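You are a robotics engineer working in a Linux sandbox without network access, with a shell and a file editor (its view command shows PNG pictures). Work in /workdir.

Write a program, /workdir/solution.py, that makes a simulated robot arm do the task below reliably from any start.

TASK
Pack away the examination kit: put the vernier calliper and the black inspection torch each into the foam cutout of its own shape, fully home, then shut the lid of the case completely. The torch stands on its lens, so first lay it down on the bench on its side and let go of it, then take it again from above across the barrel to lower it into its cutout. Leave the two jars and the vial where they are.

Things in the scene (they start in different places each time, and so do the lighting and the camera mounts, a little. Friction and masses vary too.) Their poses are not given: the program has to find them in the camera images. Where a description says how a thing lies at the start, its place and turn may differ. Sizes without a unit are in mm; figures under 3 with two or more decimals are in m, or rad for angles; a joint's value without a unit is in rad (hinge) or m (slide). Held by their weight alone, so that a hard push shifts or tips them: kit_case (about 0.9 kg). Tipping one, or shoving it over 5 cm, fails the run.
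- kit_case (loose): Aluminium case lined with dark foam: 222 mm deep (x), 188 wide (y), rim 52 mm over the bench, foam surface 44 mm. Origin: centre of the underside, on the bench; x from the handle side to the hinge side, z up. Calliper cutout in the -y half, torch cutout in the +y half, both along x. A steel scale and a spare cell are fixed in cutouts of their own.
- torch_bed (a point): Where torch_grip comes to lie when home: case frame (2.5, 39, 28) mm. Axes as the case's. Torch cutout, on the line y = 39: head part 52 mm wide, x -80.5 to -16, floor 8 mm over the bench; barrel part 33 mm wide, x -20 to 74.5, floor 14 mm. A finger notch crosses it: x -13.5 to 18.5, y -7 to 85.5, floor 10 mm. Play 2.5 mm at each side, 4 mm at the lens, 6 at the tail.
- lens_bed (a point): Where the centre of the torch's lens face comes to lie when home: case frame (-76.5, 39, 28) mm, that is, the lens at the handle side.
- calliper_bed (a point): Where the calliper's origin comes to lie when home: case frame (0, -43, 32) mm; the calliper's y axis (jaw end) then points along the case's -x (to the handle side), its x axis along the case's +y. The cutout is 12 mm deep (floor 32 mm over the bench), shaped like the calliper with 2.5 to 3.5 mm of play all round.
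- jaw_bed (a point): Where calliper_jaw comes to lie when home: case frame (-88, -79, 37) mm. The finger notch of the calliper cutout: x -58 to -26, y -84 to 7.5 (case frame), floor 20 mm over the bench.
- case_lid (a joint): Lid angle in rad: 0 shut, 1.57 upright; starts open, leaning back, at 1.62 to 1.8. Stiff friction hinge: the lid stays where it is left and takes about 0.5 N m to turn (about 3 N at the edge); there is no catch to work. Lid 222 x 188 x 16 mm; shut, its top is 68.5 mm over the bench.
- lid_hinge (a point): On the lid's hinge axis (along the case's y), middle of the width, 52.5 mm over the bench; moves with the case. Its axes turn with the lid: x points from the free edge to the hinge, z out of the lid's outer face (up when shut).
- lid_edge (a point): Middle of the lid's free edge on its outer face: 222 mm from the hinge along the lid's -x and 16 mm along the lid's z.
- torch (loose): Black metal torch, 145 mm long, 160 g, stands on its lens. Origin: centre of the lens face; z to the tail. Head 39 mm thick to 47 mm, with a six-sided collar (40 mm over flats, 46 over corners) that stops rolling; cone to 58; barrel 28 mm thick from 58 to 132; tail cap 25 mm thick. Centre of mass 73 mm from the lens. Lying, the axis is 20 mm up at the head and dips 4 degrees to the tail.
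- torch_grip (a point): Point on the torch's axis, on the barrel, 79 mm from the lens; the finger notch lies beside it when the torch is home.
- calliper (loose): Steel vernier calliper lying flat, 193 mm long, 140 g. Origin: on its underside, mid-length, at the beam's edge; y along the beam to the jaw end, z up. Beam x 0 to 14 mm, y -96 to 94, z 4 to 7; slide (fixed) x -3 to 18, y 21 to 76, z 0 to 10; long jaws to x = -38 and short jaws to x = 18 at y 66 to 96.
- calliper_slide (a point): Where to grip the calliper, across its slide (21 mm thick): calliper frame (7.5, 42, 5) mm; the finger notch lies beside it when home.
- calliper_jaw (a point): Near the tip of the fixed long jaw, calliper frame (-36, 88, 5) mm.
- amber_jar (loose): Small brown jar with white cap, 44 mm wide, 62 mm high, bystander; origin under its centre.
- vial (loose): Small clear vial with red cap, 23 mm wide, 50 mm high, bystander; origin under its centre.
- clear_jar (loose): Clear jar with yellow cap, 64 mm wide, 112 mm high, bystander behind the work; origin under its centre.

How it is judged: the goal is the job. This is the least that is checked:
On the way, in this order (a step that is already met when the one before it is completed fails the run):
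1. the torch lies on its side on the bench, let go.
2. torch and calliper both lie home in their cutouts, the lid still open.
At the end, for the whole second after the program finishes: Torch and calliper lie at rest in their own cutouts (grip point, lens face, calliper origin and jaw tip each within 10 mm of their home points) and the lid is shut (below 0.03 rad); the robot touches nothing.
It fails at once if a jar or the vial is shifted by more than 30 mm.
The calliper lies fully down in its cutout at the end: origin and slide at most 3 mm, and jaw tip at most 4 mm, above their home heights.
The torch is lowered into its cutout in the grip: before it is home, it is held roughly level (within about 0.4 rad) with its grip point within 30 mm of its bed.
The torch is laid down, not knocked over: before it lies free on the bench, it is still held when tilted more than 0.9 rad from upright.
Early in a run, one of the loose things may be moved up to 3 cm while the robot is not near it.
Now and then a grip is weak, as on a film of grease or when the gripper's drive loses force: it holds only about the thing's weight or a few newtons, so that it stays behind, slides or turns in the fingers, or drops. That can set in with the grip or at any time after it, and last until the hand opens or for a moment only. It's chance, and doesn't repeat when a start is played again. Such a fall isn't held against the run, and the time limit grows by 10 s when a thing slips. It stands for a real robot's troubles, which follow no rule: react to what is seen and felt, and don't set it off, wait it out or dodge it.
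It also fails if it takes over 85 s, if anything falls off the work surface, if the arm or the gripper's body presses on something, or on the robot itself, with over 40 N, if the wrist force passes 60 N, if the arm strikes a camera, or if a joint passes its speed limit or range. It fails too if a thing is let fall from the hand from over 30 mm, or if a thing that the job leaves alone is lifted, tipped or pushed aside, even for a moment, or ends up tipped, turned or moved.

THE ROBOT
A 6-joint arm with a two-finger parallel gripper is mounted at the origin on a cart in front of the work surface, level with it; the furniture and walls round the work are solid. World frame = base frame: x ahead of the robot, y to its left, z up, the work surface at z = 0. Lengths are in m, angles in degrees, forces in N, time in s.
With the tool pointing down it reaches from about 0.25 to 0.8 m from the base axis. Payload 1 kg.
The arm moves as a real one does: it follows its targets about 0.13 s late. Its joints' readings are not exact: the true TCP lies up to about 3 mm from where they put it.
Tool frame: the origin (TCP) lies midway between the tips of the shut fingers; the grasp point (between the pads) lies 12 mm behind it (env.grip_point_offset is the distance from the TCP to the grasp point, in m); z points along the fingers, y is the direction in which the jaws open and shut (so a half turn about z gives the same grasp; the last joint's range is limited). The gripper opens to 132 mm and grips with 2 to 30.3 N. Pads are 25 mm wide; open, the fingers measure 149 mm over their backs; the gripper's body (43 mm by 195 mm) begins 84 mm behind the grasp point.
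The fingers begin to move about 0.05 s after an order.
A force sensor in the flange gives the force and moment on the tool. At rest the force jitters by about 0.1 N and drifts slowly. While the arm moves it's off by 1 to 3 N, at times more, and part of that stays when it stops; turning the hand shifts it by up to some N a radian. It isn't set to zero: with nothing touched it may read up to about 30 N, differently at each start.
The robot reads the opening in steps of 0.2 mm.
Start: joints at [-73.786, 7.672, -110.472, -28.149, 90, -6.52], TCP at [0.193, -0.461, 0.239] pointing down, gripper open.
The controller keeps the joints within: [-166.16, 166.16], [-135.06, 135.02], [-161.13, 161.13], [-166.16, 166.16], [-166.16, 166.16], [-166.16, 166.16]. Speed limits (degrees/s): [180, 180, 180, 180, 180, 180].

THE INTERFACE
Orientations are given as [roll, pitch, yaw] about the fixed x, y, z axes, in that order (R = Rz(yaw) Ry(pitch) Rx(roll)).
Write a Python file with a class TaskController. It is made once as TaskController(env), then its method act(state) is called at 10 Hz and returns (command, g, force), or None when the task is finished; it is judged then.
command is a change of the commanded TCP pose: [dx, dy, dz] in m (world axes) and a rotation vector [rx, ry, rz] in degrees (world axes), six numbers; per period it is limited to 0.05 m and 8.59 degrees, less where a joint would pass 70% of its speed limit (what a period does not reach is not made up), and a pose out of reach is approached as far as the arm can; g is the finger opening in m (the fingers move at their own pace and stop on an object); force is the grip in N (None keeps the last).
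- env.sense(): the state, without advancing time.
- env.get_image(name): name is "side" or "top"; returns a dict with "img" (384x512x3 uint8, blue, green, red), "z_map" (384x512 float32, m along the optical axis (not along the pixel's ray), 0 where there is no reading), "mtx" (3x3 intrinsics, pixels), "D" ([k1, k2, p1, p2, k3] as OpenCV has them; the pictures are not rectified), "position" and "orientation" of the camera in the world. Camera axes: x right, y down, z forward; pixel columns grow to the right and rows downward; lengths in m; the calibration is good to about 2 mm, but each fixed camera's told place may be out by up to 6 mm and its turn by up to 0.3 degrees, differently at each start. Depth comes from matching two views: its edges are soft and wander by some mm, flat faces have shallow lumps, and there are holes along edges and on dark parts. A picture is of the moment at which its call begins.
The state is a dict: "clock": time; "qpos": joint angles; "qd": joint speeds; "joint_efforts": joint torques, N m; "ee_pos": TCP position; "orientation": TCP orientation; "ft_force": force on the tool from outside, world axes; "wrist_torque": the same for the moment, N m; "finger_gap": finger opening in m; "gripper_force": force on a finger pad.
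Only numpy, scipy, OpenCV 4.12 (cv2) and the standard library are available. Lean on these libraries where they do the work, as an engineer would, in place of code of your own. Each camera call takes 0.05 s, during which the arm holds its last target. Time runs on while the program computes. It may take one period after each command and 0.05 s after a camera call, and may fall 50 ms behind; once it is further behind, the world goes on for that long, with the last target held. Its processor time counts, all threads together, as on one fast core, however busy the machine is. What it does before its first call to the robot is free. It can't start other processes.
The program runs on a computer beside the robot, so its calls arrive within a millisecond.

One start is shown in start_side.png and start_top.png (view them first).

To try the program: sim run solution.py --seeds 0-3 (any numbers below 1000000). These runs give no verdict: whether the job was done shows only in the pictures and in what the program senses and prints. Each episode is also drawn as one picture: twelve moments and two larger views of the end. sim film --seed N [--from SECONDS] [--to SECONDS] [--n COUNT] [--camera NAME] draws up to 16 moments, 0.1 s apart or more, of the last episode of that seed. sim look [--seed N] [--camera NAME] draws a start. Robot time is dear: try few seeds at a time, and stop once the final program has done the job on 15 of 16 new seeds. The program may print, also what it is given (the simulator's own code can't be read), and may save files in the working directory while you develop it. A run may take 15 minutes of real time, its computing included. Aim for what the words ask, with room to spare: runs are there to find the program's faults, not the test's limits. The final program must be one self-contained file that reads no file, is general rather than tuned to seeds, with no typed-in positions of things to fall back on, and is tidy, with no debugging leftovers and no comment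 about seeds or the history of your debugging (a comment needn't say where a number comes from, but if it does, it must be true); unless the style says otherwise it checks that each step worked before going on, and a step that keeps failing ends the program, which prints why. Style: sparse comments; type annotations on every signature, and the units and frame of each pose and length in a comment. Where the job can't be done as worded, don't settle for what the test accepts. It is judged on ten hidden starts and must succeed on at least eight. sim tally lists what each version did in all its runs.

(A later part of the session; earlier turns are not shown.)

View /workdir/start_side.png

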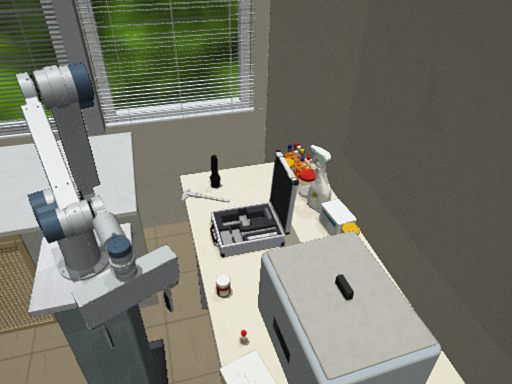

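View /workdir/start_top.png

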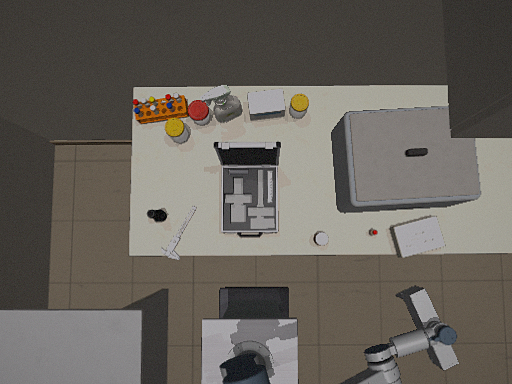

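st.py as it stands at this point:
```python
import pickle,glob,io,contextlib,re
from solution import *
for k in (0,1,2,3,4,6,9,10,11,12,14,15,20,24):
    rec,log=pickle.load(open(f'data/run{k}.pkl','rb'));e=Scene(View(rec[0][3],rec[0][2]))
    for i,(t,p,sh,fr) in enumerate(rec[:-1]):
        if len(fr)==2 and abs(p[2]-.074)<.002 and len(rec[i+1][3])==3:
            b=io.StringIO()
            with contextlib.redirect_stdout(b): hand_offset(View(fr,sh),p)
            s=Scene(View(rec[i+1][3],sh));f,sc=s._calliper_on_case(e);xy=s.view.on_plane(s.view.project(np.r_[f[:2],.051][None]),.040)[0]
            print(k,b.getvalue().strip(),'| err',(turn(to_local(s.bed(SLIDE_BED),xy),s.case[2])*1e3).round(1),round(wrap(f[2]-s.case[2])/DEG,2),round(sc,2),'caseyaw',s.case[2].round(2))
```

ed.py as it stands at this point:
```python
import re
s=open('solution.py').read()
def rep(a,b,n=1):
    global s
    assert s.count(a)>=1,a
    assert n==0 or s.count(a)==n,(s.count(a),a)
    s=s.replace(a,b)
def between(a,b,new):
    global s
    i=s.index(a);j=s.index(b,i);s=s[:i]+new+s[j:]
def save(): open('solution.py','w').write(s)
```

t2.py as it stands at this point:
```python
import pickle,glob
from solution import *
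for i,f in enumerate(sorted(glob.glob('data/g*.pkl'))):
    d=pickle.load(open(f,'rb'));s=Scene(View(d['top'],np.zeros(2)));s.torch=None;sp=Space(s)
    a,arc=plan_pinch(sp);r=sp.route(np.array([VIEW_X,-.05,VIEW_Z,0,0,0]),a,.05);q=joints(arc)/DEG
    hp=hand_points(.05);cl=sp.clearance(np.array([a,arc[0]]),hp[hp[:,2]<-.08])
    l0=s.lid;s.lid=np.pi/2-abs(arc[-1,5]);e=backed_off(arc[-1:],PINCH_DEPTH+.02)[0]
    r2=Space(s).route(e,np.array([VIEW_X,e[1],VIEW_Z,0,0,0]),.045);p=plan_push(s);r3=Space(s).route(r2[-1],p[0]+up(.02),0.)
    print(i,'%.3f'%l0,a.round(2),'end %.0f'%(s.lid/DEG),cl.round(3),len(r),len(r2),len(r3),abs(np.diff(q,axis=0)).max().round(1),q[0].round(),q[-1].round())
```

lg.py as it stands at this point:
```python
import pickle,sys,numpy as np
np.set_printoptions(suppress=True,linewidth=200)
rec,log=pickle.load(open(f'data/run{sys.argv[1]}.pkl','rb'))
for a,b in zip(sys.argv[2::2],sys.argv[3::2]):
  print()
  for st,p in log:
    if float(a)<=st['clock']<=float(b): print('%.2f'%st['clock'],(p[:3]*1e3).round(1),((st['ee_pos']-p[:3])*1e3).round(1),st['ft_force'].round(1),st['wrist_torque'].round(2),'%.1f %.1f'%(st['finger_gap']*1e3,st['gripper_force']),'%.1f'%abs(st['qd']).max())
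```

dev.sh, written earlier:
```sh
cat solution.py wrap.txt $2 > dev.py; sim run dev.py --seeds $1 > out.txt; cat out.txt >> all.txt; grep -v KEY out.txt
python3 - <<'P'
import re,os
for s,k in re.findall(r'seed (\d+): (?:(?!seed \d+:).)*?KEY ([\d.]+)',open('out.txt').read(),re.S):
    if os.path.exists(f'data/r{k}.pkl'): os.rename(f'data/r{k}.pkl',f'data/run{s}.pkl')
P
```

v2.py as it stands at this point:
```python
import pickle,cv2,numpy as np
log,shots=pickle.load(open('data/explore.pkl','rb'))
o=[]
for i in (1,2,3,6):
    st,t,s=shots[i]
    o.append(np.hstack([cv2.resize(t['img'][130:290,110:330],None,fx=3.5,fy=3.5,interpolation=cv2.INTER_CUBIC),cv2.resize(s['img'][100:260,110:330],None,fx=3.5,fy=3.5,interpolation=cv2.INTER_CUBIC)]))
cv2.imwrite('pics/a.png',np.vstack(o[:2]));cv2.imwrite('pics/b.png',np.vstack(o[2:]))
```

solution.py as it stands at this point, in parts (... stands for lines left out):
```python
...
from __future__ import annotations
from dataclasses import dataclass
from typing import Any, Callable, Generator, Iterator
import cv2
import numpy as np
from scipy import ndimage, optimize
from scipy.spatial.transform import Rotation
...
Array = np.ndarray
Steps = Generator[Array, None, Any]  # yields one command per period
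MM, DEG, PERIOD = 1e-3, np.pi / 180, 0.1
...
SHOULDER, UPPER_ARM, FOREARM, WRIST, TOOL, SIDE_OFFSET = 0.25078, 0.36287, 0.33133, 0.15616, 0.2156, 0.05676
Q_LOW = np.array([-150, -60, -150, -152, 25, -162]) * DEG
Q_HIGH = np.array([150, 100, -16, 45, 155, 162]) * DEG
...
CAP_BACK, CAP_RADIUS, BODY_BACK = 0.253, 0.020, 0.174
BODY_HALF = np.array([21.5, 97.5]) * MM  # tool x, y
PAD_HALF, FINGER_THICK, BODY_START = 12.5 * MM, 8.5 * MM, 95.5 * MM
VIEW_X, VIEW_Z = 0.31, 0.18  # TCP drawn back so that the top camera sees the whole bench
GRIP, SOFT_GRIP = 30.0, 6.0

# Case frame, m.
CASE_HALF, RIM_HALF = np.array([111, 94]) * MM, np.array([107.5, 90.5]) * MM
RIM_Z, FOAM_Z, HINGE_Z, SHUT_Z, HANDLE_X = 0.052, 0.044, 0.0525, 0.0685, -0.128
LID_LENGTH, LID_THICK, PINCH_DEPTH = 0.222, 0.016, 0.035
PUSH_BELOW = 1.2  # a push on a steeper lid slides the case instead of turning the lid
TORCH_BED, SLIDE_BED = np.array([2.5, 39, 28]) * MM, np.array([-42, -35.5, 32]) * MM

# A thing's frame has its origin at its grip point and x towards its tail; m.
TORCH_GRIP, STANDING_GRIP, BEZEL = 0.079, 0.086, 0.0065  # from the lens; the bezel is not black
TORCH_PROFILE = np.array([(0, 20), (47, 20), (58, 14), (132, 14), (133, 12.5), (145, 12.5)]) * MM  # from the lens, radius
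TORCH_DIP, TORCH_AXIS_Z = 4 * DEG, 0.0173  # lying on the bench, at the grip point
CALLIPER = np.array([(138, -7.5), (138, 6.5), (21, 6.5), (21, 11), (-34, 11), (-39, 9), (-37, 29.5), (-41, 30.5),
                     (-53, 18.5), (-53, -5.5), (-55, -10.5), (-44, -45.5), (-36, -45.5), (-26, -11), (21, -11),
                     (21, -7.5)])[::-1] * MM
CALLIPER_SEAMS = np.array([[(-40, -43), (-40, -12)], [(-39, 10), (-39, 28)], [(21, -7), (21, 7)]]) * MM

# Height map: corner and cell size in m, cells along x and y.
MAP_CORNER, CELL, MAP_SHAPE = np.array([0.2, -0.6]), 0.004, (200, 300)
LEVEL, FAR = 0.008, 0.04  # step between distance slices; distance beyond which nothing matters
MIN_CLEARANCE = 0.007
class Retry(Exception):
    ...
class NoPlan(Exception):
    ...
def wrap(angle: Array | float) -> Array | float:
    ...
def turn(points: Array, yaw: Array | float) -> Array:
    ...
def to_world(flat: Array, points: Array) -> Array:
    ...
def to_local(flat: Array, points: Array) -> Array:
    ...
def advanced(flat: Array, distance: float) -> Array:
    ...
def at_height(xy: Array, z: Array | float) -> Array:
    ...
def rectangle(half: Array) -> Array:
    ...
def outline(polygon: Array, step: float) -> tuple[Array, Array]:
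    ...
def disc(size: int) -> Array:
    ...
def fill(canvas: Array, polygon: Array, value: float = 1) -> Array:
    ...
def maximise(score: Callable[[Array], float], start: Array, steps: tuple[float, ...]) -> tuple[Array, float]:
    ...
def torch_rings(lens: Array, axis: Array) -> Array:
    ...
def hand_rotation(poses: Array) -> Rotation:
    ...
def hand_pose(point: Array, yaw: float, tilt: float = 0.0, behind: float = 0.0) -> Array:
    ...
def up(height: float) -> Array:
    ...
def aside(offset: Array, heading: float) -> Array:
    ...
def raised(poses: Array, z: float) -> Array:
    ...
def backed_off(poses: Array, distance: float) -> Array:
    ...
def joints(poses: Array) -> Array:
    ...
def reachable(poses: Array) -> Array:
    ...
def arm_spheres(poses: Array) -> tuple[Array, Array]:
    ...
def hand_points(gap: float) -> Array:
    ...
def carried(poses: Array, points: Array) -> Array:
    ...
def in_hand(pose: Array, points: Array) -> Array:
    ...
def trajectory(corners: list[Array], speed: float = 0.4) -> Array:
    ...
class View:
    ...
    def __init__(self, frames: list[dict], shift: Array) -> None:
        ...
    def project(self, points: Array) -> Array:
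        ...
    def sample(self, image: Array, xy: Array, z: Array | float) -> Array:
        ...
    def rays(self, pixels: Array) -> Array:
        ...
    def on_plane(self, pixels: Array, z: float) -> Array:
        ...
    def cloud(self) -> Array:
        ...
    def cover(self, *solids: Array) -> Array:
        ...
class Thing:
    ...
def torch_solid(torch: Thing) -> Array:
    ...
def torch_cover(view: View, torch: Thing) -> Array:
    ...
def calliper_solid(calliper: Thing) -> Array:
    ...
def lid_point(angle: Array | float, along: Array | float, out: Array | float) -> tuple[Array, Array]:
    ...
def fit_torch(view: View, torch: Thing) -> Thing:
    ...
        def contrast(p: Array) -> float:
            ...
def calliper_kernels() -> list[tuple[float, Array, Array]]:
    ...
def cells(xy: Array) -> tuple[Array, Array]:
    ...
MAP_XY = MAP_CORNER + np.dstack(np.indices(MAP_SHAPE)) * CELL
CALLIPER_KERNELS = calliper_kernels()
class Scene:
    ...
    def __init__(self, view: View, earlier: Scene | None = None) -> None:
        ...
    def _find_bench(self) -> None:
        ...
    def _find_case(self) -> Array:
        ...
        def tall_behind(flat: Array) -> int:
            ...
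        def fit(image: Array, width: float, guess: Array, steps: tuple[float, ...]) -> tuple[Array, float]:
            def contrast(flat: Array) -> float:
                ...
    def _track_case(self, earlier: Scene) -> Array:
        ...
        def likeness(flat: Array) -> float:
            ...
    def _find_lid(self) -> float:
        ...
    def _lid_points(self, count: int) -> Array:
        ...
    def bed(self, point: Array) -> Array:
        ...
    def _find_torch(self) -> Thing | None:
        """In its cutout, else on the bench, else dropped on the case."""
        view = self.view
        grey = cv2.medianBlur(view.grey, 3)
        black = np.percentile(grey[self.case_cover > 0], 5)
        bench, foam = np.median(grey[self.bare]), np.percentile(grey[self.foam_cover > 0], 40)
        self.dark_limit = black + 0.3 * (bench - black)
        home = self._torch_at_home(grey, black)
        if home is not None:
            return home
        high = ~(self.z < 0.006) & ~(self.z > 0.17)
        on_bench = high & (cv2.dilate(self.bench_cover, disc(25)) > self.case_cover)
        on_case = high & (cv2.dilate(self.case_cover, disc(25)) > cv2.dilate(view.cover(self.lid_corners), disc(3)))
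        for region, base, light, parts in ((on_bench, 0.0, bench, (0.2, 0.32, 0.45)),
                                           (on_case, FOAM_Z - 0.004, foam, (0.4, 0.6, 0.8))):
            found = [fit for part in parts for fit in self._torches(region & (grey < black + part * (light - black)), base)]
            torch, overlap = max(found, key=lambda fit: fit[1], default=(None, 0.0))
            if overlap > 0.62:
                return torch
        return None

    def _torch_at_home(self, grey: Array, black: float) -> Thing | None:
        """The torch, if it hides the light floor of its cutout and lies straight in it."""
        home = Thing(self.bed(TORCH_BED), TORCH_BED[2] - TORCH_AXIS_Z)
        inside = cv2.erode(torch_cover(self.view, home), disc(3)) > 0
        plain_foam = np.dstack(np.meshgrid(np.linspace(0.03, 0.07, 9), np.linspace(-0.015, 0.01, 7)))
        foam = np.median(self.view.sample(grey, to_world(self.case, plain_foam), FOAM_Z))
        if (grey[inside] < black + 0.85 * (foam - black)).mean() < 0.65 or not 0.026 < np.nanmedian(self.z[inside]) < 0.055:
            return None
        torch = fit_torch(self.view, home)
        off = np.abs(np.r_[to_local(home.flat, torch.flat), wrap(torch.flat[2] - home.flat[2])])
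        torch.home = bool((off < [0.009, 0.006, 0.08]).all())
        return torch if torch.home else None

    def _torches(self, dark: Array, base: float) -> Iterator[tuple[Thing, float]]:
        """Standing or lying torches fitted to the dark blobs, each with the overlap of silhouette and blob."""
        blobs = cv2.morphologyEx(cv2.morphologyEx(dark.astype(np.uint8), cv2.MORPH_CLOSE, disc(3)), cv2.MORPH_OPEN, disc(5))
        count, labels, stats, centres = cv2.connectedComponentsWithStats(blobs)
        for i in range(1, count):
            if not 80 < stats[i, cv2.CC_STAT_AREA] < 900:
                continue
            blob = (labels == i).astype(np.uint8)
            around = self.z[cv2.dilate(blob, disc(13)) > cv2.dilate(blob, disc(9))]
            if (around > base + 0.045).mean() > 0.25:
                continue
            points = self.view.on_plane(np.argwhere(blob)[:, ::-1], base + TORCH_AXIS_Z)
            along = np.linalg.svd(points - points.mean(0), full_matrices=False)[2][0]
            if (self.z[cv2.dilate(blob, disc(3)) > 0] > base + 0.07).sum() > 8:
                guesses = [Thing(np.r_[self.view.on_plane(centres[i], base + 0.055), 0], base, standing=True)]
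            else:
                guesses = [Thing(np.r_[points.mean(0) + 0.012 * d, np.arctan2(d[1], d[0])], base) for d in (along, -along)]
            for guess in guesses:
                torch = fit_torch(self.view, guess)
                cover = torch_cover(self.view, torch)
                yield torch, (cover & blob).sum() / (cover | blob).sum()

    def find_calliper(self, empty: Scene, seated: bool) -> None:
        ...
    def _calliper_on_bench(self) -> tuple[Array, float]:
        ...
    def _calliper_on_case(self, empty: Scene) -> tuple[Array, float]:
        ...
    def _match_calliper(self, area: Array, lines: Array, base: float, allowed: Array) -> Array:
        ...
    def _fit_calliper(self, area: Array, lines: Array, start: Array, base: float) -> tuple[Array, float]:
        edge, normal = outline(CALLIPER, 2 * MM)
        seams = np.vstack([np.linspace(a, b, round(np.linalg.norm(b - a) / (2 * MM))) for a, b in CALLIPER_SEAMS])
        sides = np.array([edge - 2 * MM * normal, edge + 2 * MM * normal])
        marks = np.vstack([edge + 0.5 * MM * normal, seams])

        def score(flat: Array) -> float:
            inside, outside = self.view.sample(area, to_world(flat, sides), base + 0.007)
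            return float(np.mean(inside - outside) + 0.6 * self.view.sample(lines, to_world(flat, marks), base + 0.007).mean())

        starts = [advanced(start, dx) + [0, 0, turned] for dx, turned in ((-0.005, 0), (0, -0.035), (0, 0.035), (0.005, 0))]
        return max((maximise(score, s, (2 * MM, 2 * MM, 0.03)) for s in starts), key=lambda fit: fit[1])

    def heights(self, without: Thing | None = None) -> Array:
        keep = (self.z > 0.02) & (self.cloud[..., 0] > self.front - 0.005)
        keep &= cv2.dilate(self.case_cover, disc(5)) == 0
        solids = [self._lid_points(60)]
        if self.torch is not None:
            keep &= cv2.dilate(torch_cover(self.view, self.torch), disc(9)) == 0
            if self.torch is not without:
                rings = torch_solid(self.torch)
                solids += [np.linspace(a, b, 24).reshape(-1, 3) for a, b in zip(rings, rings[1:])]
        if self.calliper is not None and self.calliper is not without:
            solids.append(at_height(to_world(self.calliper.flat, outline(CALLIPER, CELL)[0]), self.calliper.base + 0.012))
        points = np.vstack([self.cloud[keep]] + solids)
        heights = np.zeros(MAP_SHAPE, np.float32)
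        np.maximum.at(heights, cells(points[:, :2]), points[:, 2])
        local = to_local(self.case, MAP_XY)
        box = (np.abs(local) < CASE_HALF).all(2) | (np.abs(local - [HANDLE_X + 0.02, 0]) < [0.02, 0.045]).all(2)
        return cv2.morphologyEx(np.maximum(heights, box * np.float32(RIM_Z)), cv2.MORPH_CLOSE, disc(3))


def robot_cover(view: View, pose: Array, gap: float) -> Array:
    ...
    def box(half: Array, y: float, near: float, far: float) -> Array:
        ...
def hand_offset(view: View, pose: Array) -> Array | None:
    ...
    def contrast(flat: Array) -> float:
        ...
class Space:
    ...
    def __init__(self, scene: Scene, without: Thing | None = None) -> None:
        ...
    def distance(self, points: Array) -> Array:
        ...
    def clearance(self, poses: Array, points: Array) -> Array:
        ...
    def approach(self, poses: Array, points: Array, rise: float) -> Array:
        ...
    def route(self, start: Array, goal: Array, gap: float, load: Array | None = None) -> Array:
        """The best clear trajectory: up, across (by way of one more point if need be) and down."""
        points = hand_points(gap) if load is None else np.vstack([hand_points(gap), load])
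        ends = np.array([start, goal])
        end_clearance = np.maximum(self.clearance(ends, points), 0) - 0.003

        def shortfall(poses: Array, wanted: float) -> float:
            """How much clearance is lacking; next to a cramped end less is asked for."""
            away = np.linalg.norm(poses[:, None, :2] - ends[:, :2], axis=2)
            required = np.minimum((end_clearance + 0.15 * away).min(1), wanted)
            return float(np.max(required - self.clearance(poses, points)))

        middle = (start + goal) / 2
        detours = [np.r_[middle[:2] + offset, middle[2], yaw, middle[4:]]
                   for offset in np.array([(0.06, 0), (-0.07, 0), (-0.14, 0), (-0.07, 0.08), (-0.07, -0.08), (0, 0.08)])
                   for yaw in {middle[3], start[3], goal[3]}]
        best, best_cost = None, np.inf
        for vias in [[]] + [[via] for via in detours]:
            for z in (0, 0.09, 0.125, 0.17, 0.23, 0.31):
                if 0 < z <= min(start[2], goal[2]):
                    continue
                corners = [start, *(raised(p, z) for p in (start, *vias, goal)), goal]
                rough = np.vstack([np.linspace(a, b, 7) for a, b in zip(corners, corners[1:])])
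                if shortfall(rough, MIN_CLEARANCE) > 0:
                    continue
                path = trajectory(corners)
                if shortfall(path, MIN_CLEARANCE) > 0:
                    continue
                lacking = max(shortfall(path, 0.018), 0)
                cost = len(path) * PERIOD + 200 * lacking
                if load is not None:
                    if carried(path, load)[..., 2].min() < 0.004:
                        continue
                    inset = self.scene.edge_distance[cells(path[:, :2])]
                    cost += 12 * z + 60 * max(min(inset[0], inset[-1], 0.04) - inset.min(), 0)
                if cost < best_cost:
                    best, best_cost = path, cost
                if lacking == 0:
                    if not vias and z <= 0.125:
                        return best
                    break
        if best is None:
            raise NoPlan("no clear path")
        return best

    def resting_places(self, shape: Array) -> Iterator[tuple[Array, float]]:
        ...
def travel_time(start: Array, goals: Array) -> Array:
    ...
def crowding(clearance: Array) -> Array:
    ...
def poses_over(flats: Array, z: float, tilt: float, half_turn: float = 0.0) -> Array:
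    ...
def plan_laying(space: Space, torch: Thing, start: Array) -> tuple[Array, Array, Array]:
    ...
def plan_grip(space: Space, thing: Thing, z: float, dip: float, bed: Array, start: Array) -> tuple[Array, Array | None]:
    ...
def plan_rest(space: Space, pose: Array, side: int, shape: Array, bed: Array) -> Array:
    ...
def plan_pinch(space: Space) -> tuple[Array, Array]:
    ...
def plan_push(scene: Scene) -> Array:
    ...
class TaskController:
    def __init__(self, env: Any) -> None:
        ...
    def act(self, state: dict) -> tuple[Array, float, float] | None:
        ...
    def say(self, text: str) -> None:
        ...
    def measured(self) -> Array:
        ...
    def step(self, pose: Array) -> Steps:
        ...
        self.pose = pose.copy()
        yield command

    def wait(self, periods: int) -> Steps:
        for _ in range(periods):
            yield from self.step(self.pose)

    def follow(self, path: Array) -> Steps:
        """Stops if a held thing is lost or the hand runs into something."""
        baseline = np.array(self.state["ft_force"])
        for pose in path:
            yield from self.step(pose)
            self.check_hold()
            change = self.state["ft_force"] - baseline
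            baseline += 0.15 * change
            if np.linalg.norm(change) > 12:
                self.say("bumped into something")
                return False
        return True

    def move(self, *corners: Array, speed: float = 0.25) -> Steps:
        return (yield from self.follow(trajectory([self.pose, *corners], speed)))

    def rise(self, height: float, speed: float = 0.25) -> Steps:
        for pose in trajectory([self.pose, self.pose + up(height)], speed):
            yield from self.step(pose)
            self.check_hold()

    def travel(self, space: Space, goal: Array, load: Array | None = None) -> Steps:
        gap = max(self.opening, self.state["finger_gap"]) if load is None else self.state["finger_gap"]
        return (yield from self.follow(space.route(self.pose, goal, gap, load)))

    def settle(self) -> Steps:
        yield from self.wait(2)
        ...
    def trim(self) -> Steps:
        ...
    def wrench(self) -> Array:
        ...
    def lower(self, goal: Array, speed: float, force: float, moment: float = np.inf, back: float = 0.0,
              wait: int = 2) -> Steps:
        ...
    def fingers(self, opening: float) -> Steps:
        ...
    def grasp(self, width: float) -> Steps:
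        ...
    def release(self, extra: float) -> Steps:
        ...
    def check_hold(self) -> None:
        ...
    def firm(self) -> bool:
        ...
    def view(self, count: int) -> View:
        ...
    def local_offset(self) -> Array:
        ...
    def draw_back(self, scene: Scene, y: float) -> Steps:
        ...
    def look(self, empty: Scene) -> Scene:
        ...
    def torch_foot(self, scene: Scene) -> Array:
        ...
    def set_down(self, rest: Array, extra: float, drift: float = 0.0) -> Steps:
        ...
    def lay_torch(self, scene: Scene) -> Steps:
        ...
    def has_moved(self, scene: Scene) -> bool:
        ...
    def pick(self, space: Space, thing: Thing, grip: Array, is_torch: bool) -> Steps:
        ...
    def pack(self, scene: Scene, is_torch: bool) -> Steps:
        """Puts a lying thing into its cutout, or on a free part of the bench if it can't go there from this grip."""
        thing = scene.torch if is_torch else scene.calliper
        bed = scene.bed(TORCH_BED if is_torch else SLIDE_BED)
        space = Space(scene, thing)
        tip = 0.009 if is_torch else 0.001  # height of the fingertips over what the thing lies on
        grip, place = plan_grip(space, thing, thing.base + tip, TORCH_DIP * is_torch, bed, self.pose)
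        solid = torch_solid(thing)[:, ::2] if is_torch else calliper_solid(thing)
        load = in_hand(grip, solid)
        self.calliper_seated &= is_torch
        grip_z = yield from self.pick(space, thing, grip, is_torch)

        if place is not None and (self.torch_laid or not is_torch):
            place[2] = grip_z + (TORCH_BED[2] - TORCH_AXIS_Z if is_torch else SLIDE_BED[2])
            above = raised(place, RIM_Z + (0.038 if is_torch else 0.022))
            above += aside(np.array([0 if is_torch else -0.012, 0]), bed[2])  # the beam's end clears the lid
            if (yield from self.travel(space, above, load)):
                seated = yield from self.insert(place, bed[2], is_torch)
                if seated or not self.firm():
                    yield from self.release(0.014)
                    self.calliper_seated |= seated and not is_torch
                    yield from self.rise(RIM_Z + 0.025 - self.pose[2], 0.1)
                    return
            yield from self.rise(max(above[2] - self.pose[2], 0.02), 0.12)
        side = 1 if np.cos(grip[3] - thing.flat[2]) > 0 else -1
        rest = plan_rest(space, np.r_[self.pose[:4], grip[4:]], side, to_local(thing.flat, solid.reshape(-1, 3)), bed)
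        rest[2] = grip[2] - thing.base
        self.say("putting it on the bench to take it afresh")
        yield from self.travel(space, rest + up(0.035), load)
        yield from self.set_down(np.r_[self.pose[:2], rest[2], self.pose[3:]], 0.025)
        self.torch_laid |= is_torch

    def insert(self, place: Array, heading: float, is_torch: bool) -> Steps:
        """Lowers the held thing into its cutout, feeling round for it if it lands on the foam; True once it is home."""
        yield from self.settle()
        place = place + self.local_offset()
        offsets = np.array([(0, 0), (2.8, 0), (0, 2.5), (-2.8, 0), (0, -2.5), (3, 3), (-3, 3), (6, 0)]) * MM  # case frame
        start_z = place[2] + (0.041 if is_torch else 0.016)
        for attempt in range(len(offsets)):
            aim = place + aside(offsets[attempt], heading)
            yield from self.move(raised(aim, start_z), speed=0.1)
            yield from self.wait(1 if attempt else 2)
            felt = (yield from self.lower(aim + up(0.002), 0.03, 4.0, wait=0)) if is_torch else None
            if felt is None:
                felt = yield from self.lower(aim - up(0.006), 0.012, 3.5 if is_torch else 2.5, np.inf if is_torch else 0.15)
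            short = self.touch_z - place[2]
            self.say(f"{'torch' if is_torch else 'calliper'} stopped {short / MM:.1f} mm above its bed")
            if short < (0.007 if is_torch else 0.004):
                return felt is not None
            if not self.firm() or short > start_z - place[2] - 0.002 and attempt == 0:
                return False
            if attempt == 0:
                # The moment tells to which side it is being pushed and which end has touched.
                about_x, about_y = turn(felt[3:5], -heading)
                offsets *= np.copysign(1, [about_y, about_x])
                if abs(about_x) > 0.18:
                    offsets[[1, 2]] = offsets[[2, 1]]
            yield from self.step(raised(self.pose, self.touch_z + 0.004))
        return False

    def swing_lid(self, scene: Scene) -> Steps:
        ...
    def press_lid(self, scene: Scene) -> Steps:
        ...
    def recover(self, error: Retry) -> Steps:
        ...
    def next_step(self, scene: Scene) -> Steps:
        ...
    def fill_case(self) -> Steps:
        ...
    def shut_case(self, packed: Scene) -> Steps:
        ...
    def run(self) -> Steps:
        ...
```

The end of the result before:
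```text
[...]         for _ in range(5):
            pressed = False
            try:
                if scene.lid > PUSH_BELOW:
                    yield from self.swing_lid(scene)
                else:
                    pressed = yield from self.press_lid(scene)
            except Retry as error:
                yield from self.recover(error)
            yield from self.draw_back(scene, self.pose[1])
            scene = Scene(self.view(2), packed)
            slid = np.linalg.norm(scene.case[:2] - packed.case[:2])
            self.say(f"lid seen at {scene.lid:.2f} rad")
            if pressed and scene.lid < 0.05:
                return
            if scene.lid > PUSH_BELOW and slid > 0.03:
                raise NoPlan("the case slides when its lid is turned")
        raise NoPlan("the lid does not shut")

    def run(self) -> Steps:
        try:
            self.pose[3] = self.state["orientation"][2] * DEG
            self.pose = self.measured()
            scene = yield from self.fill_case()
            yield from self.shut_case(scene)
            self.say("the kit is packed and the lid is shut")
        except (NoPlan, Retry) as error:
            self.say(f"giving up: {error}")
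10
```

```bash
cd /workdir; cat > st.py <<'E'
import pickle,glob,numpy as np
for f in sorted(glob.glob('data/run*.pkl')):
    rec,log=pickle.load(open(f,'rb'));out=[];base=None;m=0;mf=0
    for (st,p),(_,p0) in zip(log[1:],log):
        on=st['gripper_force']>20 and st['finger_gap']>.02 and abs(p[4])<.55 and abs(p[4]-p0[4])<.02 and np.linalg.norm(p[:2]-p0[:2])>.0045
        w=np.r_[st['ft_force'],st['wrist_torque']]
        if on:
            if base is None: base=w.copy();m=mf=0
            c=w-base;base+=.15*c;m=max(m,np.linalg.norm(c[3:]));mf=max(mf,np.linalg.norm(c[:3]))
        elif base is not None: out.append('%.2f/%.1f'%(m,mf));base=None
    print(f,out)
E
python3 st.py
```

```text
data/run0.pkl ['0.15/3.9', '0.00/0.0', '0.20/4.6']
data/run1.pkl ['0.19/2.3', '0.15/2.3', '0.09/3.5']
data/run10.pkl ['0.14/3.3', '0.13/2.8']
data/run11.pkl ['0.15/1.5', '0.12/2.5', '0.10/2.1']
data/run12.pkl ['0.17/3.6', '0.18/3.0']
data/run14.pkl ['0.16/3.4', '0.11/2.9']
data/run15.pkl ['0.16/2.3', '0.17/2.4']
data/run2.pkl ['0.14/2.5', '0.12/3.1']
data/run20.pkl ['0.18/4.1', '0.12/2.7']
data/run24.pkl ['0.11/2.4']
data/run3.pkl ['0.17/2.1', '0.09/2.1']
data/run4.pkl ['0.11/2.5', '0.11/3.2']
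data/run5.pkl ['0.18/3.0', '0.14/3.0', '0.03/1.0']
data/run6.pkl ['0.15/2.9', '0.14/2.6']
data/run7.pkl ['0.09/3.0', '0.14/2.4', '0.09/2.7']
data/run8.pkl ['0.13/3.5', '0.09/3.7', '0.09/3.2', '0.21/1.2']
data/run9.pkl ['0.16/2.7', '0.14/2.7']
```

```bash
cd /workdir; cat > e6.py <<'E'
from ed import *
between("    def follow(","    def move(",'''    def follow(self, path: Array, moment: float = np.inf) -> Steps:
        """Returns False, and stops, if force or moment (N m) say that the hand has run into something."""
        baseline = self.wrench()
        for pose in path:
            yield from self.step(pose)
            self.check_hold()
            change = self.wrench() - baseline
            baseline += 0.15 * change
            if np.linalg.norm(change[:3]) > 12 or np.linalg.norm(change[3:]) > moment:
                self.say("bumped into something")
                return False
        return True

''')
rep("load: Array | None = None) -> Steps:","load: Array | None = None, moment: float = np.inf) -> Steps:")
rep("self.follow(space.route(self.pose, goal, gap, load))","self.follow(space.route(self.pose, goal, gap, load), moment)")
rep("            if (yield from self.travel(space, above, load)):","            # A load that has turned in the fingers would shove the case with very little force.\n            if (yield from self.travel(space, above, load, moment=0.33)):")
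rep("PUSH_BELOW = 1.2  # a push on a steeper lid slides","PUSH_BELOW = 1.1  # rad; a push on a steeper lid may slide")
rep("TORCH_PROFILE = np.array([(0, 20), (47, 20), (58, 14), (132, 14), (133, 12.5), (145, 12.5)]) * MM  # from the lens, radius","# Distance from the lens, radius.\nTORCH_PROFILE = np.array([(0, 20), (47, 20), (58, 14), (132, 14), (133, 12.5), (145, 12.5)]) * MM")
rep("CALLIPER = np.array(","# The calliper's outline and the dark seams on it, from above.\nCALLIPER = np.array(")
rep("""        offsets = np.array([(0, 0), (2.8, 0), (0, 2.5), (-2.8, 0), (0, -2.5), (3, 3), (-3, 3), (6, 0)]) * MM  # case frame
""","""        # Case frame, in the order tried.
        offsets = np.array([(0, 0), (2.8, 0), (0, 2.5), (-2.8, 0), (0, -2.5), (3, 3), (-3, 3), (6, 0)]) * MM
        force, moment = (3.5, np.inf) if is_torch else (2.5, 0.15)
""")
rep("0.012, 3.5 if is_torch else 2.5, np.inf if is_torch else 0.15)","0.012, force, moment)")
rep("if not self.firm() or short > start_z - place[2] - 0.002 and attempt == 0:","if not self.firm() or (attempt == 0 and self.touch_z > start_z - 0.002):")
rep("Lowers the held thing into its cutout, feeling round for it if it lands on the foam; True once it is home.","Lowers the held thing into its cutout, feeling round if it lands on the foam; True once it is home.")
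rep("""            found = [fit for part in parts for fit in self._torches(region & (grey < black + part * (light - black)), base)]
""","""            limits = [black + part * (light - black) for part in parts]
            found = [fit for limit in limits for fit in self._torches(region & (grey < limit), base)]
""")
rep("""        if (grey[inside] < black + 0.85 * (foam - black)).mean() < 0.65 or not""","""        dark_share = (grey[inside] < black + 0.85 * (foam - black)).mean()
        if dark_share < 0.65 or not""")
rep("""        blobs = cv2.morphologyEx(cv2.morphologyEx(dark.astype(np.uint8), cv2.MORPH_CLOSE, disc(3)), cv2.MORPH_OPEN, disc(5))
""","""        blobs = cv2.morphologyEx(dark.astype(np.uint8), cv2.MORPH_CLOSE, disc(3))
        blobs = cv2.morphologyEx(blobs, cv2.MORPH_OPEN, disc(5))
""")
rep("np.arctan2(d[1], d[0])], base) for d in","np.arctan2(d[1], d[0])], base)\n                           for d in")
rep("""            return float(np.mean(inside - outside) + 0.6 * self.view.sample(lines, to_world(flat, marks), base + 0.007).mean())
""","""            dark = self.view.sample(lines, to_world(flat, marks), base + 0.007)
            return float(np.mean(inside - outside) + 0.6 * dark.mean())
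""")
rep("""        starts = [advanced(start, dx) + [0, 0, turned] for dx, turned in ((-0.005, 0), (0, -0.035), (0, 0.035), (0.005, 0))]
""","""        starts = [advanced(start, -0.005), advanced(start, 0.005), start - [0, 0, 0.035], start + [0, 0, 0.035]]
""")
rep("""            solids.append(at_height(to_world(self.calliper.flat, outline(CALLIPER, CELL)[0]), self.calliper.base + 0.012))
""","""            edge = to_world(self.calliper.flat, outline(CALLIPER, CELL)[0])
            solids.append(at_height(edge, self.calliper.base + 0.012))
""")
rep("""        detours = [np.r_[middle[:2] + offset, middle[2], yaw, middle[4:]]
                   for offset in np.array([(0.06, 0), (-0.07, 0), (-0.14, 0), (-0.07, 0.08), (-0.07, -0.08), (0, 0.08)])
""","""        detours = [np.r_[middle[:2] + offset, middle[2], yaw, middle[4:]]
                   for offset in ((0.06, 0), (-0.07, 0), (-0.14, 0), (-0.07, 0.08), (-0.07, -0.08), (0, 0.08))
""")
rep("""        fine_placeholder""","",0) if False else None
save()
E
python3 e6.py; awk 'length>120{print FNR": "$0}' solution.py; sed -i 's/,0,0\]);sp/,0,0,0]);sp/' off.py; python3 t2.py | tail -2; sim run solution.py --seeds 100-105 | tee fin.txt
```

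```text
28 1.627 [ 0.68 -0.04  0.3  -1.54  0.   -0.06] end 49 [0.04 0.04] 21 16 16 5.4 [ -8.  35. -69. -11.  89.  80.] [ -15.   27. -133. -109.  101.   77.]
29 1.644 [0.65 0.05 0.3  1.47 0.   0.07] end 48 [0.04 0.04] 20 16 15 5.8 [ -1.  31. -76. -13.  90. -85.] [   3.   27. -138. -117.   84.  -83.]
seed 100: ran (58.14 s, 2.19 s of it while the program computed)
  peaks (forces smoothed over 0.04 s; joint_speed as a share of its limit): {'wrist_N': 13.2, 'joint_speed': 0.56}
  printed:
     11.8 s: torch laid down
     22.7 s: torch stopped -0.1 mm above its bed
     35.0 s: calliper stopped 6.9 mm above its bed
     37.4 s: calliper stopped -0.1 mm above its bed
     39.7 s: both things are home
     49.1 s: lid seen at 0.87 rad
     56.7 s: lid seen at -0.00 rad
     56.7 s: the kit is packed and the lid is shut
seed 101: ran (55.13 s, 2.27 s of it while the program computed)
  peaks (forces smoothed over 0.04 s; joint_speed as a share of its limit): {'wrist_N': 13.6, 'joint_speed': 0.54}
  printed:
     11.4 s: torch laid down
     21.3 s: torch stopped -0.1 mm above its bed
     34.5 s: calliper stopped -0.0 mm above its bed
     36.9 s: both things are home
     46.1 s: lid seen at 0.87 rad
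     53.7 s: lid seen at -0.00 rad
     53.7 s: the kit is packed and the lid is shut
seed 102: ran (58.17 s, 2.12 s of it while the program computed)
  peaks (forces smoothed over 0.04 s; joint_speed as a share of its limit): {'wrist_N': 14.48, 'joint_speed': 0.56}
  printed:
     11.5 s: torch laid down
     21.1 s: torch stopped -0.2 mm above its bed
     33.3 s: calliper stopped 7.0 mm above its bed
     35.1 s: calliper stopped 6.7 mm above its bed
     37.5 s: calliper stopped -0.1 mm above its bed
     39.7 s: both things are home
     49.3 s: lid seen at 0.87 rad
     56.8 s: lid seen at 0.00 rad
     56.8 s: the kit is packed and the lid is shut
seed 103: ran (54.49 s, 2.14 s of it while the program computed)
  peaks (forces smoothed over 0.04 s; joint_speed as a share of its limit): {'wrist_N': 13.03, 'joint_speed': 0.56}
  printed:
     11.1 s: torch laid down
     20.8 s: torch stopped -0.3 mm above its bed
     33.5 s: calliper stopped -0.0 mm above its bed
     35.8 s: both things are home
     45.5 s: lid seen at 0.86 rad
     53.1 s: lid seen at 0.00 rad
     53.1 s: the kit is packed and the lid is shut
seed 104: ran (55.47 s, 2.12 s of it while the program computed)
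  peaks (forces smoothed over 0.04 s; joint_speed as a share of its limit): {'wrist_N': 17.18, 'joint_speed': 0.56}
  printed:
     11.8 s: torch laid down
     22.3 s: torch stopped -1.2 mm above its bed
     34.9 s: calliper stopped 0.0 mm above its bed
     37.1 s: both things are home
     46.7 s: lid seen at 0.85 rad
     54.1 s: lid seen at -0.00 rad
     54.1 s: the kit is packed and the lid is shut
seed 105: ran (55.43 s, 2.08 s of it while the program computed)
  peaks (forces smoothed over 0.04 s; joint_speed as a share of its limit): {'wrist_N': 16.28, 'joint_speed': 0.55}
  printed:
     12.2 s: torch laid down
     22.4 s: torch stopped -0.2 mm above its bed
     34.6 s: calliper stopped 0.1 mm above its bed
     36.9 s: both things are home
     46.4 s: lid seen at 0.86 rad
     54.0 s: lid seen at 0.01 rad
     54.0 s: the kit is packed and the lid is shut
seed 100 drawn, picture: /workdir/pics/film_61_100.png
seed 101 drawn, picture: /workdir/pics/film_61_101.png
seed 102 drawn, picture: /workdir/pics/film_61_102.png
seed 103 drawn, picture: /workdir/pics/film_61_103.png
seed 104 drawn, picture: /workdir/pics/film_61_104.png
seed 105 drawn, picture: /workdir/pics/film_61_105.png
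6 run
```

```bash
cd /workdir; sim run solution.py --seeds 106-115 | tee -a fin.txt | grep -v "drawn\|printed\|lid seen"; sim film --seed 100 --from 39.7 --to 56.7 --n 2 --camera top; sim tally | tail -4
```

View /workdir/pics/film_61_102.png

```text
seed 106: ran (71.19 s, 3.04 s of it while the program computed)
  peaks (forces smoothed over 0.04 s; joint_speed as a share of its limit): {'wrist_N': 15.18, 'joint_speed': 0.55}
     11.6 s: torch laid down
     21.2 s: torch stopped -0.2 mm above its bed
     29.3 s: putting it on the bench to take it afresh
     38.9 s: the thing slipped out of the fingers
     50.2 s: calliper stopped -0.0 mm above its bed
     52.5 s: both things are home
     69.8 s: the kit is packed and the lid is shut
seed 107: ran (59.56 s, 2.81 s of it while the program computed)
  peaks (forces smoothed over 0.04 s; joint_speed as a share of its limit): {'wrist_N': 14.1, 'joint_speed': 0.57}
      4.6 s: the torch or the case has been moved
     15.7 s: torch laid down
     25.6 s: torch stopped -0.2 mm above its bed
     39.4 s: calliper stopped -0.0 mm above its bed
     41.6 s: both things are home
     58.2 s: the kit is packed and the lid is shut
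seed 108: ran (55.05 s, 2.2 s of it while the program computed)
  peaks (forces smoothed over 0.04 s; joint_speed as a share of its limit): {'wrist_N': 15.25, 'joint_speed': 0.56}
     11.7 s: torch laid down
     22.5 s: torch stopped -0.2 mm above its bed
     34.6 s: calliper stopped 0.0 mm above its bed
     36.8 s: both things are home
     53.6 s: the kit is packed and the lid is shut
seed 109: ran (55.09 s, 2.14 s of it while the program computed)
  peaks (forces smoothed over 0.04 s; joint_speed as a share of its limit): {'wrist_N': 13.4, 'joint_speed': 0.56}
     11.4 s: torch laid down
     21.2 s: torch stopped -0.1 mm above its bed
     34.0 s: calliper stopped -0.0 mm above its bed
     36.3 s: both things are home
     53.7 s: the kit is packed and the lid is shut
seed 110: ran (67.84 s, 3.14 s of it while the program computed)
  peaks (forces smoothed over 0.04 s; joint_speed as a share of its limit): {'wrist_N': 15.27, 'joint_speed': 0.56}
      4.8 s: the torch or the case has been moved
     15.7 s: torch laid down
     21.6 s: the thing slipped out of the fingers
     31.6 s: torch stopped -0.4 mm above its bed
     45.0 s: calliper stopped 6.9 mm above its bed
     47.4 s: calliper stopped -0.0 mm above its bed
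     49.5 s: both things are home
     66.4 s: the kit is packed and the lid is shut
seed 111: ran (55.41 s, 2.26 s of it while the program computed)
  peaks (forces smoothed over 0.04 s; joint_speed as a share of its limit): {'wrist_N': 13.8, 'joint_speed': 0.57}
     12.0 s: torch laid down
     21.5 s: torch stopped -0.2 mm above its bed
     34.5 s: calliper stopped -0.1 mm above its bed
     36.7 s: both things are home
     54.0 s: the kit is packed and the lid is shut
seed 112: ran (53.35 s, 2.1 s of it while the program computed)
  peaks (forces smoothed over 0.04 s; joint_speed as a share of its limit): {'wrist_N': 14.7, 'joint_speed': 0.49}
     11.6 s: torch laid down
     21.1 s: torch stopped -0.2 mm above its bed
     33.1 s: calliper stopped 0.0 mm above its bed
     35.4 s: both things are home
     52.0 s: the kit is packed and the lid is shut
seed 113: ran (54.68 s, 2.23 s of it while the program computed)
  peaks (forces smoothed over 0.04 s; joint_speed as a share of its limit): {'wrist_N': 12.81, 'joint_speed': 0.56}
     11.0 s: torch laid down
     21.1 s: torch stopped -0.1 mm above its bed
     34.0 s: calliper stopped 3.4 mm above its bed
     36.3 s: both things are home
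     53.3 s: the kit is packed and the lid is shut
seed 114: ran (59.63 s, 2.68 s of it while the program computed)
  peaks (forces smoothed over 0.04 s; joint_speed as a share of its limit): {'wrist_N': 12.32, 'joint_speed': 0.57}
      4.5 s: the torch or the case has been moved
     15.6 s: torch laid down
     26.7 s: torch stopped -0.2 mm above its bed
     38.8 s: calliper stopped -0.0 mm above its bed
     41.1 s: both things are home
     58.2 s: the kit is packed and the lid is shut
seed 115: ran (54.1 s, 2.15 s of it while the program computed)
  peaks (forces smoothed over 0.04 s; joint_speed as a share of its limit): {'wrist_N': 16.02, 'joint_speed': 0.56}
     11.8 s: torch laid down
     21.7 s: torch stopped -0.4 mm above its bed
     34.0 s: calliper stopped 0.1 mm above its bed
     36.4 s: both things are home
     52.7 s: the kit is packed and the lid is shut
10 run
picture: /workdir/pics/part_3_100.png
version 10, dev.py: 1 runs, on seeds 9; peak wrist force 16 N, highest fall 37 mm, largest shift of a thing to be left alone 0 mm
version 11, dev.py: 1 runs, on seeds 11; peak wrist force 34 N, highest fall 7 mm, largest shift of a thing to be left alone 0 mm
version 12, dev.py: 1 runs, on seeds 12; peak wrist force 12 N, highest fall 0 mm, largest shift of a thing to be left alone 0 mm
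version 13, solution.py as it stands: 16 runs, on seeds 100-115; peak wrist force 17 N, highest fall 0 mm, largest shift of a thing to be left alone 0 mm
```

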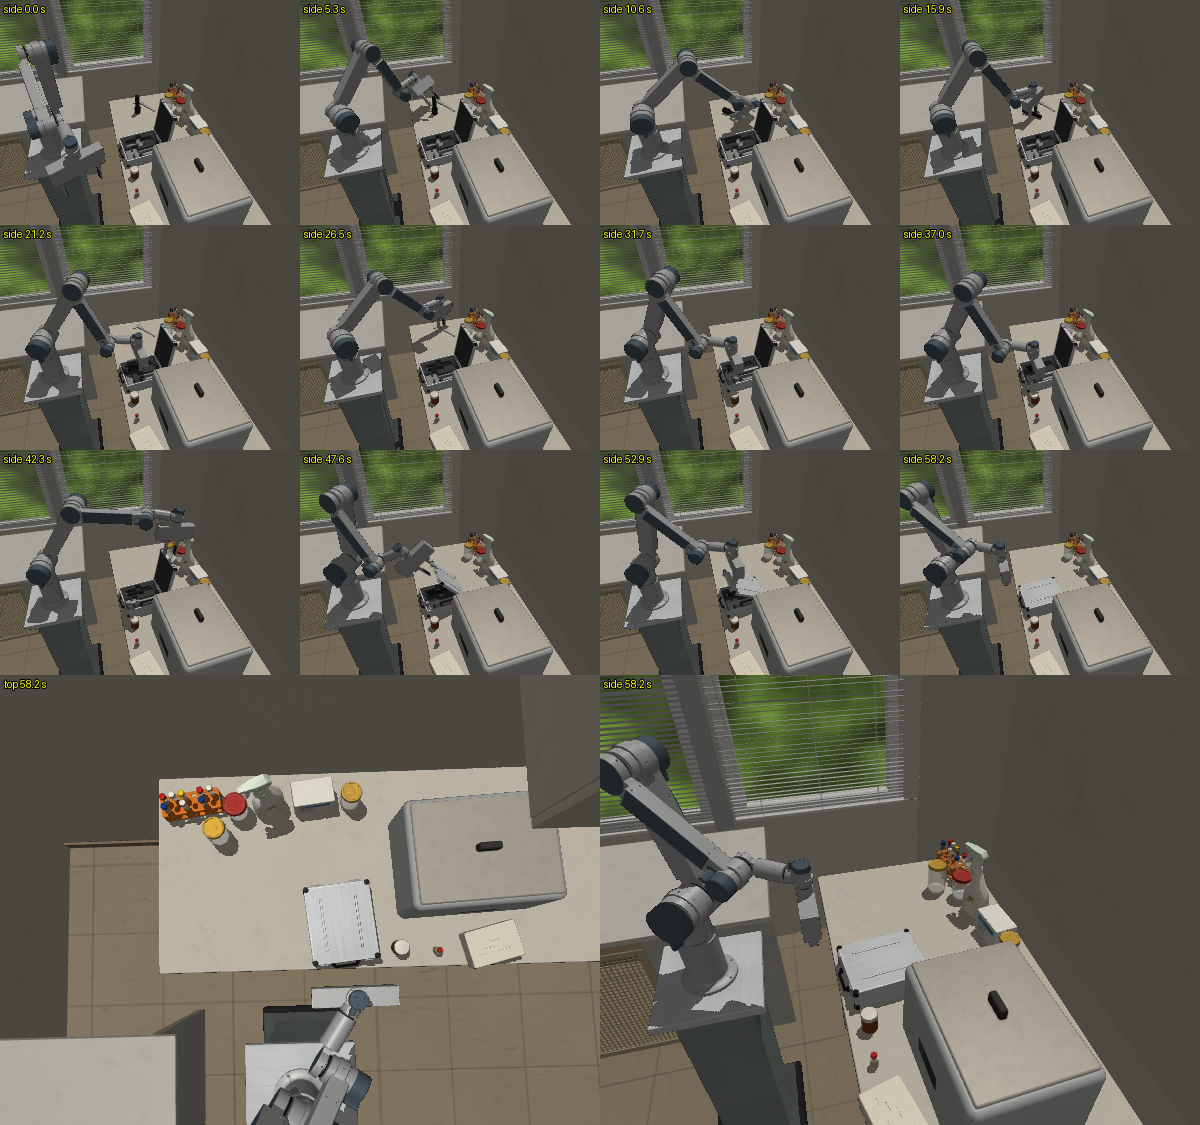

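```bash
cd /workdir; cat > tile.py <<'E'
import re,subprocess,cv2,numpy as np,sys
T=[]
for s,end,t in re.findall(r'seed (\d+): ran \(([\d.]+) s.*?([\d.]+) s: both things',open(sys.argv[1]).read(),re.S):
    o=subprocess.run(f'sim film --seed {s} --from {t} --to {float(end)-.2} --n 2 --camera top',shell=True,capture_output=True,text=True).stdout
    im=cv2.imread(o.split()[-1]);h,w=im.shape[:2]
    if not T: print(im.shape)
    pw=h*4//3
    c=np.hstack([im[int(h*.36):int(h*.68),k*pw+int(pw*.37):k*pw+int(pw*.66)] for k in (0,1)]);c=cv2.resize(c,(480,200),interpolation=cv2.INTER_CUBIC)
    cv2.putText(c,s,(3,18),0,.6,(0,0,255),2);T.append(c)
while len(T)%4: T.append(T[0]*0)
cv2.imwrite('pics/a.png',np.vstack([np.hstack(T[i:i+4]) for i in range(0,len(T),4)]))
E
python3 tile.py fin.txt; bash dev.sh 113 | grep calliper; python3 lg.py 113 32.4 34.8
```

View /workdir/pics/a.png

```text
(450, 1200, 3)
     34.6 s: calliper stopped -0.1 mm above its bed

32.45 [ 518.2 -151.4   54.5] [-7.4 -3.1 14.9] [-6.7  0.7 -3.6] [ 0.16  0.06 -0.35] 21.7 30.0 11.2
32.55 [ 520.2 -151.    50.6] [-6.9 -3.9 12. ] [-6.4  0.4 -4.1] [ 0.13  0.06 -0.38] 21.7 30.0 12.9
32.65 [ 520.9 -150.8   49.1] [-4.6 -2.8  6.6] [-5.6  0.2 -4. ] [ 0.14  0.05 -0.36] 21.7 30.0 10.7
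32.75 [ 520.9 -150.8   49.1] [-2.2 -1.4  2.1] [-6.1  0.8 -3.9] [ 0.13  0.04 -0.37] 21.7 30.0 5.8
32.85 [ 520.9 -150.8   49.1] [-0.8 -0.5  0.2] [-6.6  1.2 -4.2] [ 0.15  0.05 -0.39] 21.7 30.0 1.8
32.95 [ 520.9 -150.8   49.1] [-0.2 -0.2  0.1] [-5.9  0.3 -3.8] [ 0.12  0.05 -0.36] 21.7 30.0 0.4
33.05 [ 520.9 -150.8   47.9] [-0.  -0.1  1.4] [-5.8  0.7 -3.6] [ 0.13  0.05 -0.36] 21.7 30.0 0.1
33.15 [ 520.9 -150.8   46.7] [ 0.1 -0.1  2.7] [-6.1  0.2 -3.6] [ 0.13  0.05 -0.35] 21.7 30.0 1.2
33.25 [ 520.9 -150.8   45.4] [ 0.1 -0.1  3. ] [-6.3 -0.5 -4.1] [ 0.15  0.05 -0.36] 21.7 30.0 1.8
33.35 [ 520.9 -150.8   44.2] [ 0.1 -0.1  2.8] [-6.3  0.3 -3.8] [ 0.12  0.05 -0.35] 21.7 30.0 1.9
33.45 [ 520.9 -150.8   43. ] [ 0.1 -0.1  2.8] [-6.1  0.8 -3.3] [ 0.12  0.05 -0.35] 21.7 30.0 1.9
33.55 [ 520.9 -150.8   41.8] [ 0.1 -0.1  2.8] [-6.2  0.3 -3.8] [ 0.14  0.05 -0.36] 21.7 30.0 1.8
33.65 [ 520.9 -150.8   40.6] [ 0.2 -0.1  2.9] [-5.9  0.2 -3.8] [ 0.12  0.05 -0.34] 21.7 30.0 1.9
33.75 [ 520.9 -150.8   39.3] [ 0.2 -0.1  2.9] [-6.4  0.2 -3.3] [ 0.11  0.04 -0.38] 21.7 30.0 1.8
33.85 [ 520.9 -150.8   38.1] [ 0.3 -0.1  2.9] [-6.   0.2 -3.5] [ 0.12  0.05 -0.37] 21.7 30.0 1.8
33.95 [ 520.9 -150.8   36.9] [ 0.3 -0.1  2.9] [-6.1  0.2 -4. ] [ 0.13  0.06 -0.35] 21.7 30.0 1.8
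34.05 [ 520.9 -150.8   35.7] [ 0.3 -0.1  3. ] [-6.6  0.6 -3.2] [ 0.1   0.05 -0.38] 21.7 30.0 1.9
34.15 [ 520.9 -150.8   34.4] [ 0.3 -0.2  3. ] [-6.4  0.7 -3.8] [ 0.12  0.05 -0.37] 21.7 30.0 1.8
34.25 [ 520.9 -150.8   33.2] [ 0.3 -0.2  3. ] [-6.   0.3 -3.9] [ 0.13  0.06 -0.34] 21.7 30.0 1.9
34.35 [ 520.9 -150.8   32. ] [ 0.3 -0.2  3. ] [-5.5  0.4 -3.9] [ 0.14  0.05 -0.34] 21.7 30.0 1.9
34.45 [ 520.9 -150.8   30.8] [ 0.3 -0.2  3. ] [-5.5  0.2 -3.6] [ 0.13  0.05 -0.34] 21.7 30.0 1.9
34.55 [ 520.9 -150.8   33.1] [ 0.8 -0.3  0. ] [-7.7  0.9  2.4] [ 0.18  0.37 -0.37] 21.7 30.0 3.5
34.65 [ 520.9 -150.8   33.1] [ 1.2 -0.5 -0. ] [-8.1  1.2  5.1] [ 0.2   0.48 -0.4 ] 21.7 30.0 0.0
34.75 [ 520.9 -150.8   33.1] [ 0.9 -0.4 -0.3] [-5.9  0.7 -2.7] [ 0.17  0.04 -0.33] 26.9 0.0 1.2
```

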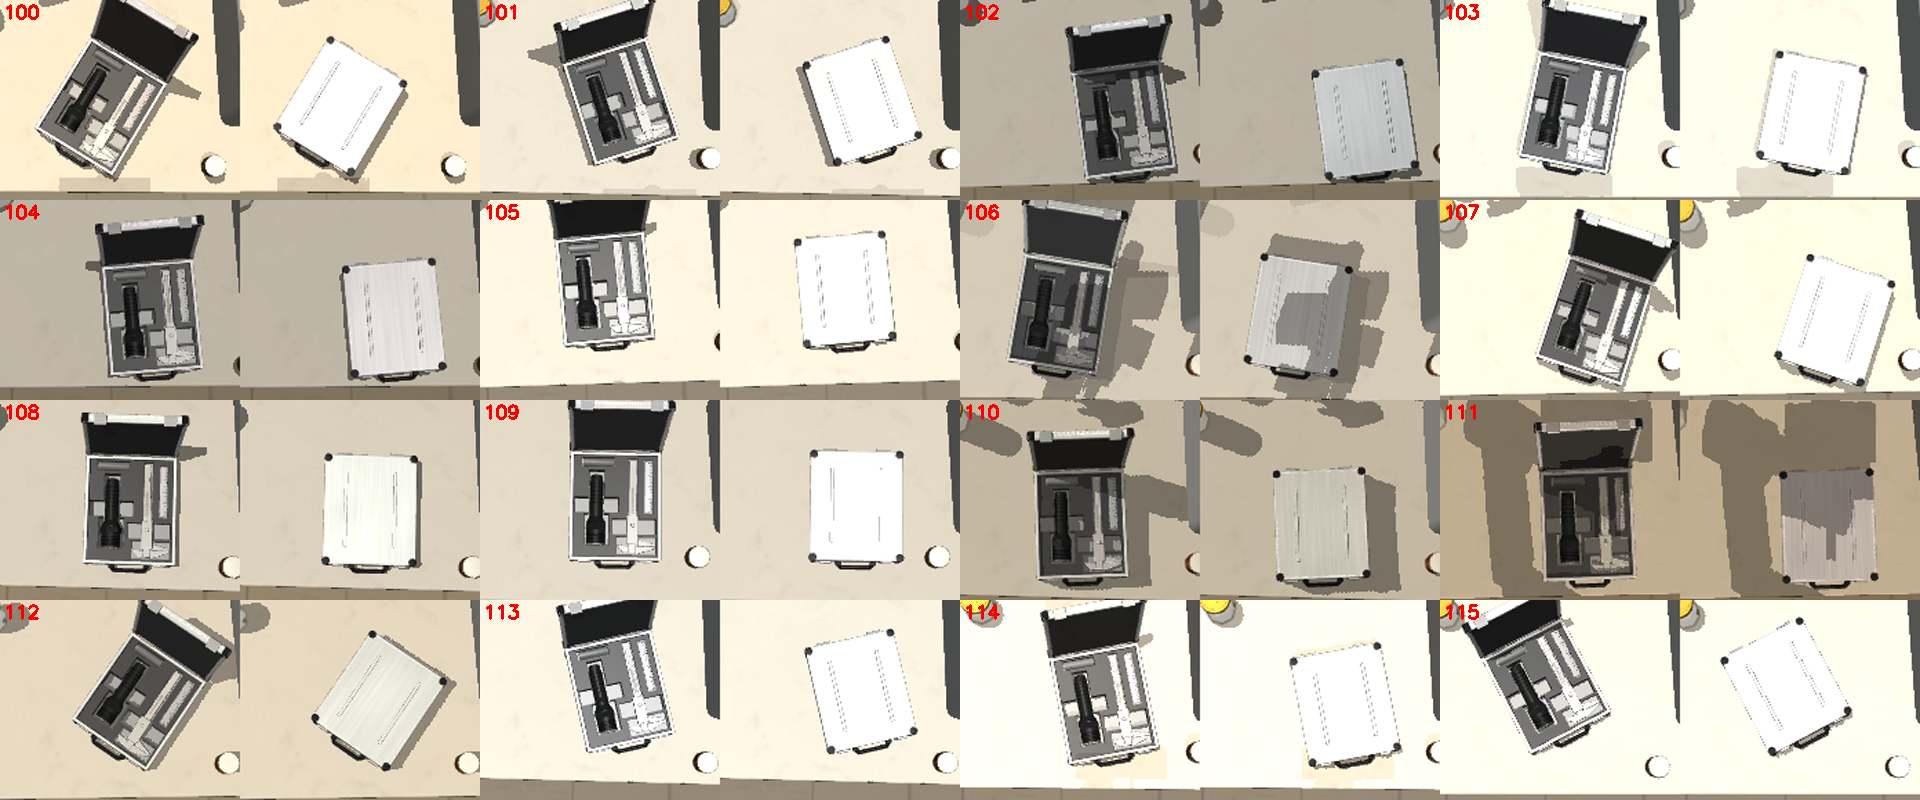

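```bash
cd /workdir; grep -n "DBG\|seed\|open(\|print(" solution.py; python3 - <<'E'
import ast,re
s=open('solution.py').read();t=ast.parse(s)
for n in ast.walk(t):
    if isinstance(n,ast.FunctionDef):
        if n.returns is None or any(a.annotation is None and a.arg!='self' for a in n.args.args): print('unannotated',n.name)
        if len(re.findall(r'\b'+n.name+r'\b',s))<2: print('unused',n.name)
for w in set(re.findall(r'\b[A-Z][A-Z_]{2,}\b',s)):
    if len(re.findall(r'\b'+w+r'\b',s))<2 and 'cv2.'+w not in s: print('unused',w)
E
grep -c "bumped\|giving up" fin.txt; sim tally | tail -2; mkdir -p dev_files; mv $(ls *.py *.txt *.sh | grep -v solution.py) data dev_files/; ls
```

```text
901:        print(f"{self.state['clock']:5.1f} s: {text}")
unused act
unused YXZ
0
version 13, solution.py as it stands: 16 runs, on seeds 100-115; peak wrist force 17 N, highest fall 0 mm, largest shift of a thing to be left alone 0 mm
version 14, dev.py: 1 runs, on seeds 113; peak wrist force 13 N, highest fall 0 mm, largest shift of a thing to be left alone 0 mm
dev_files
pics
solution.py
start_side.png
start_top.png
```

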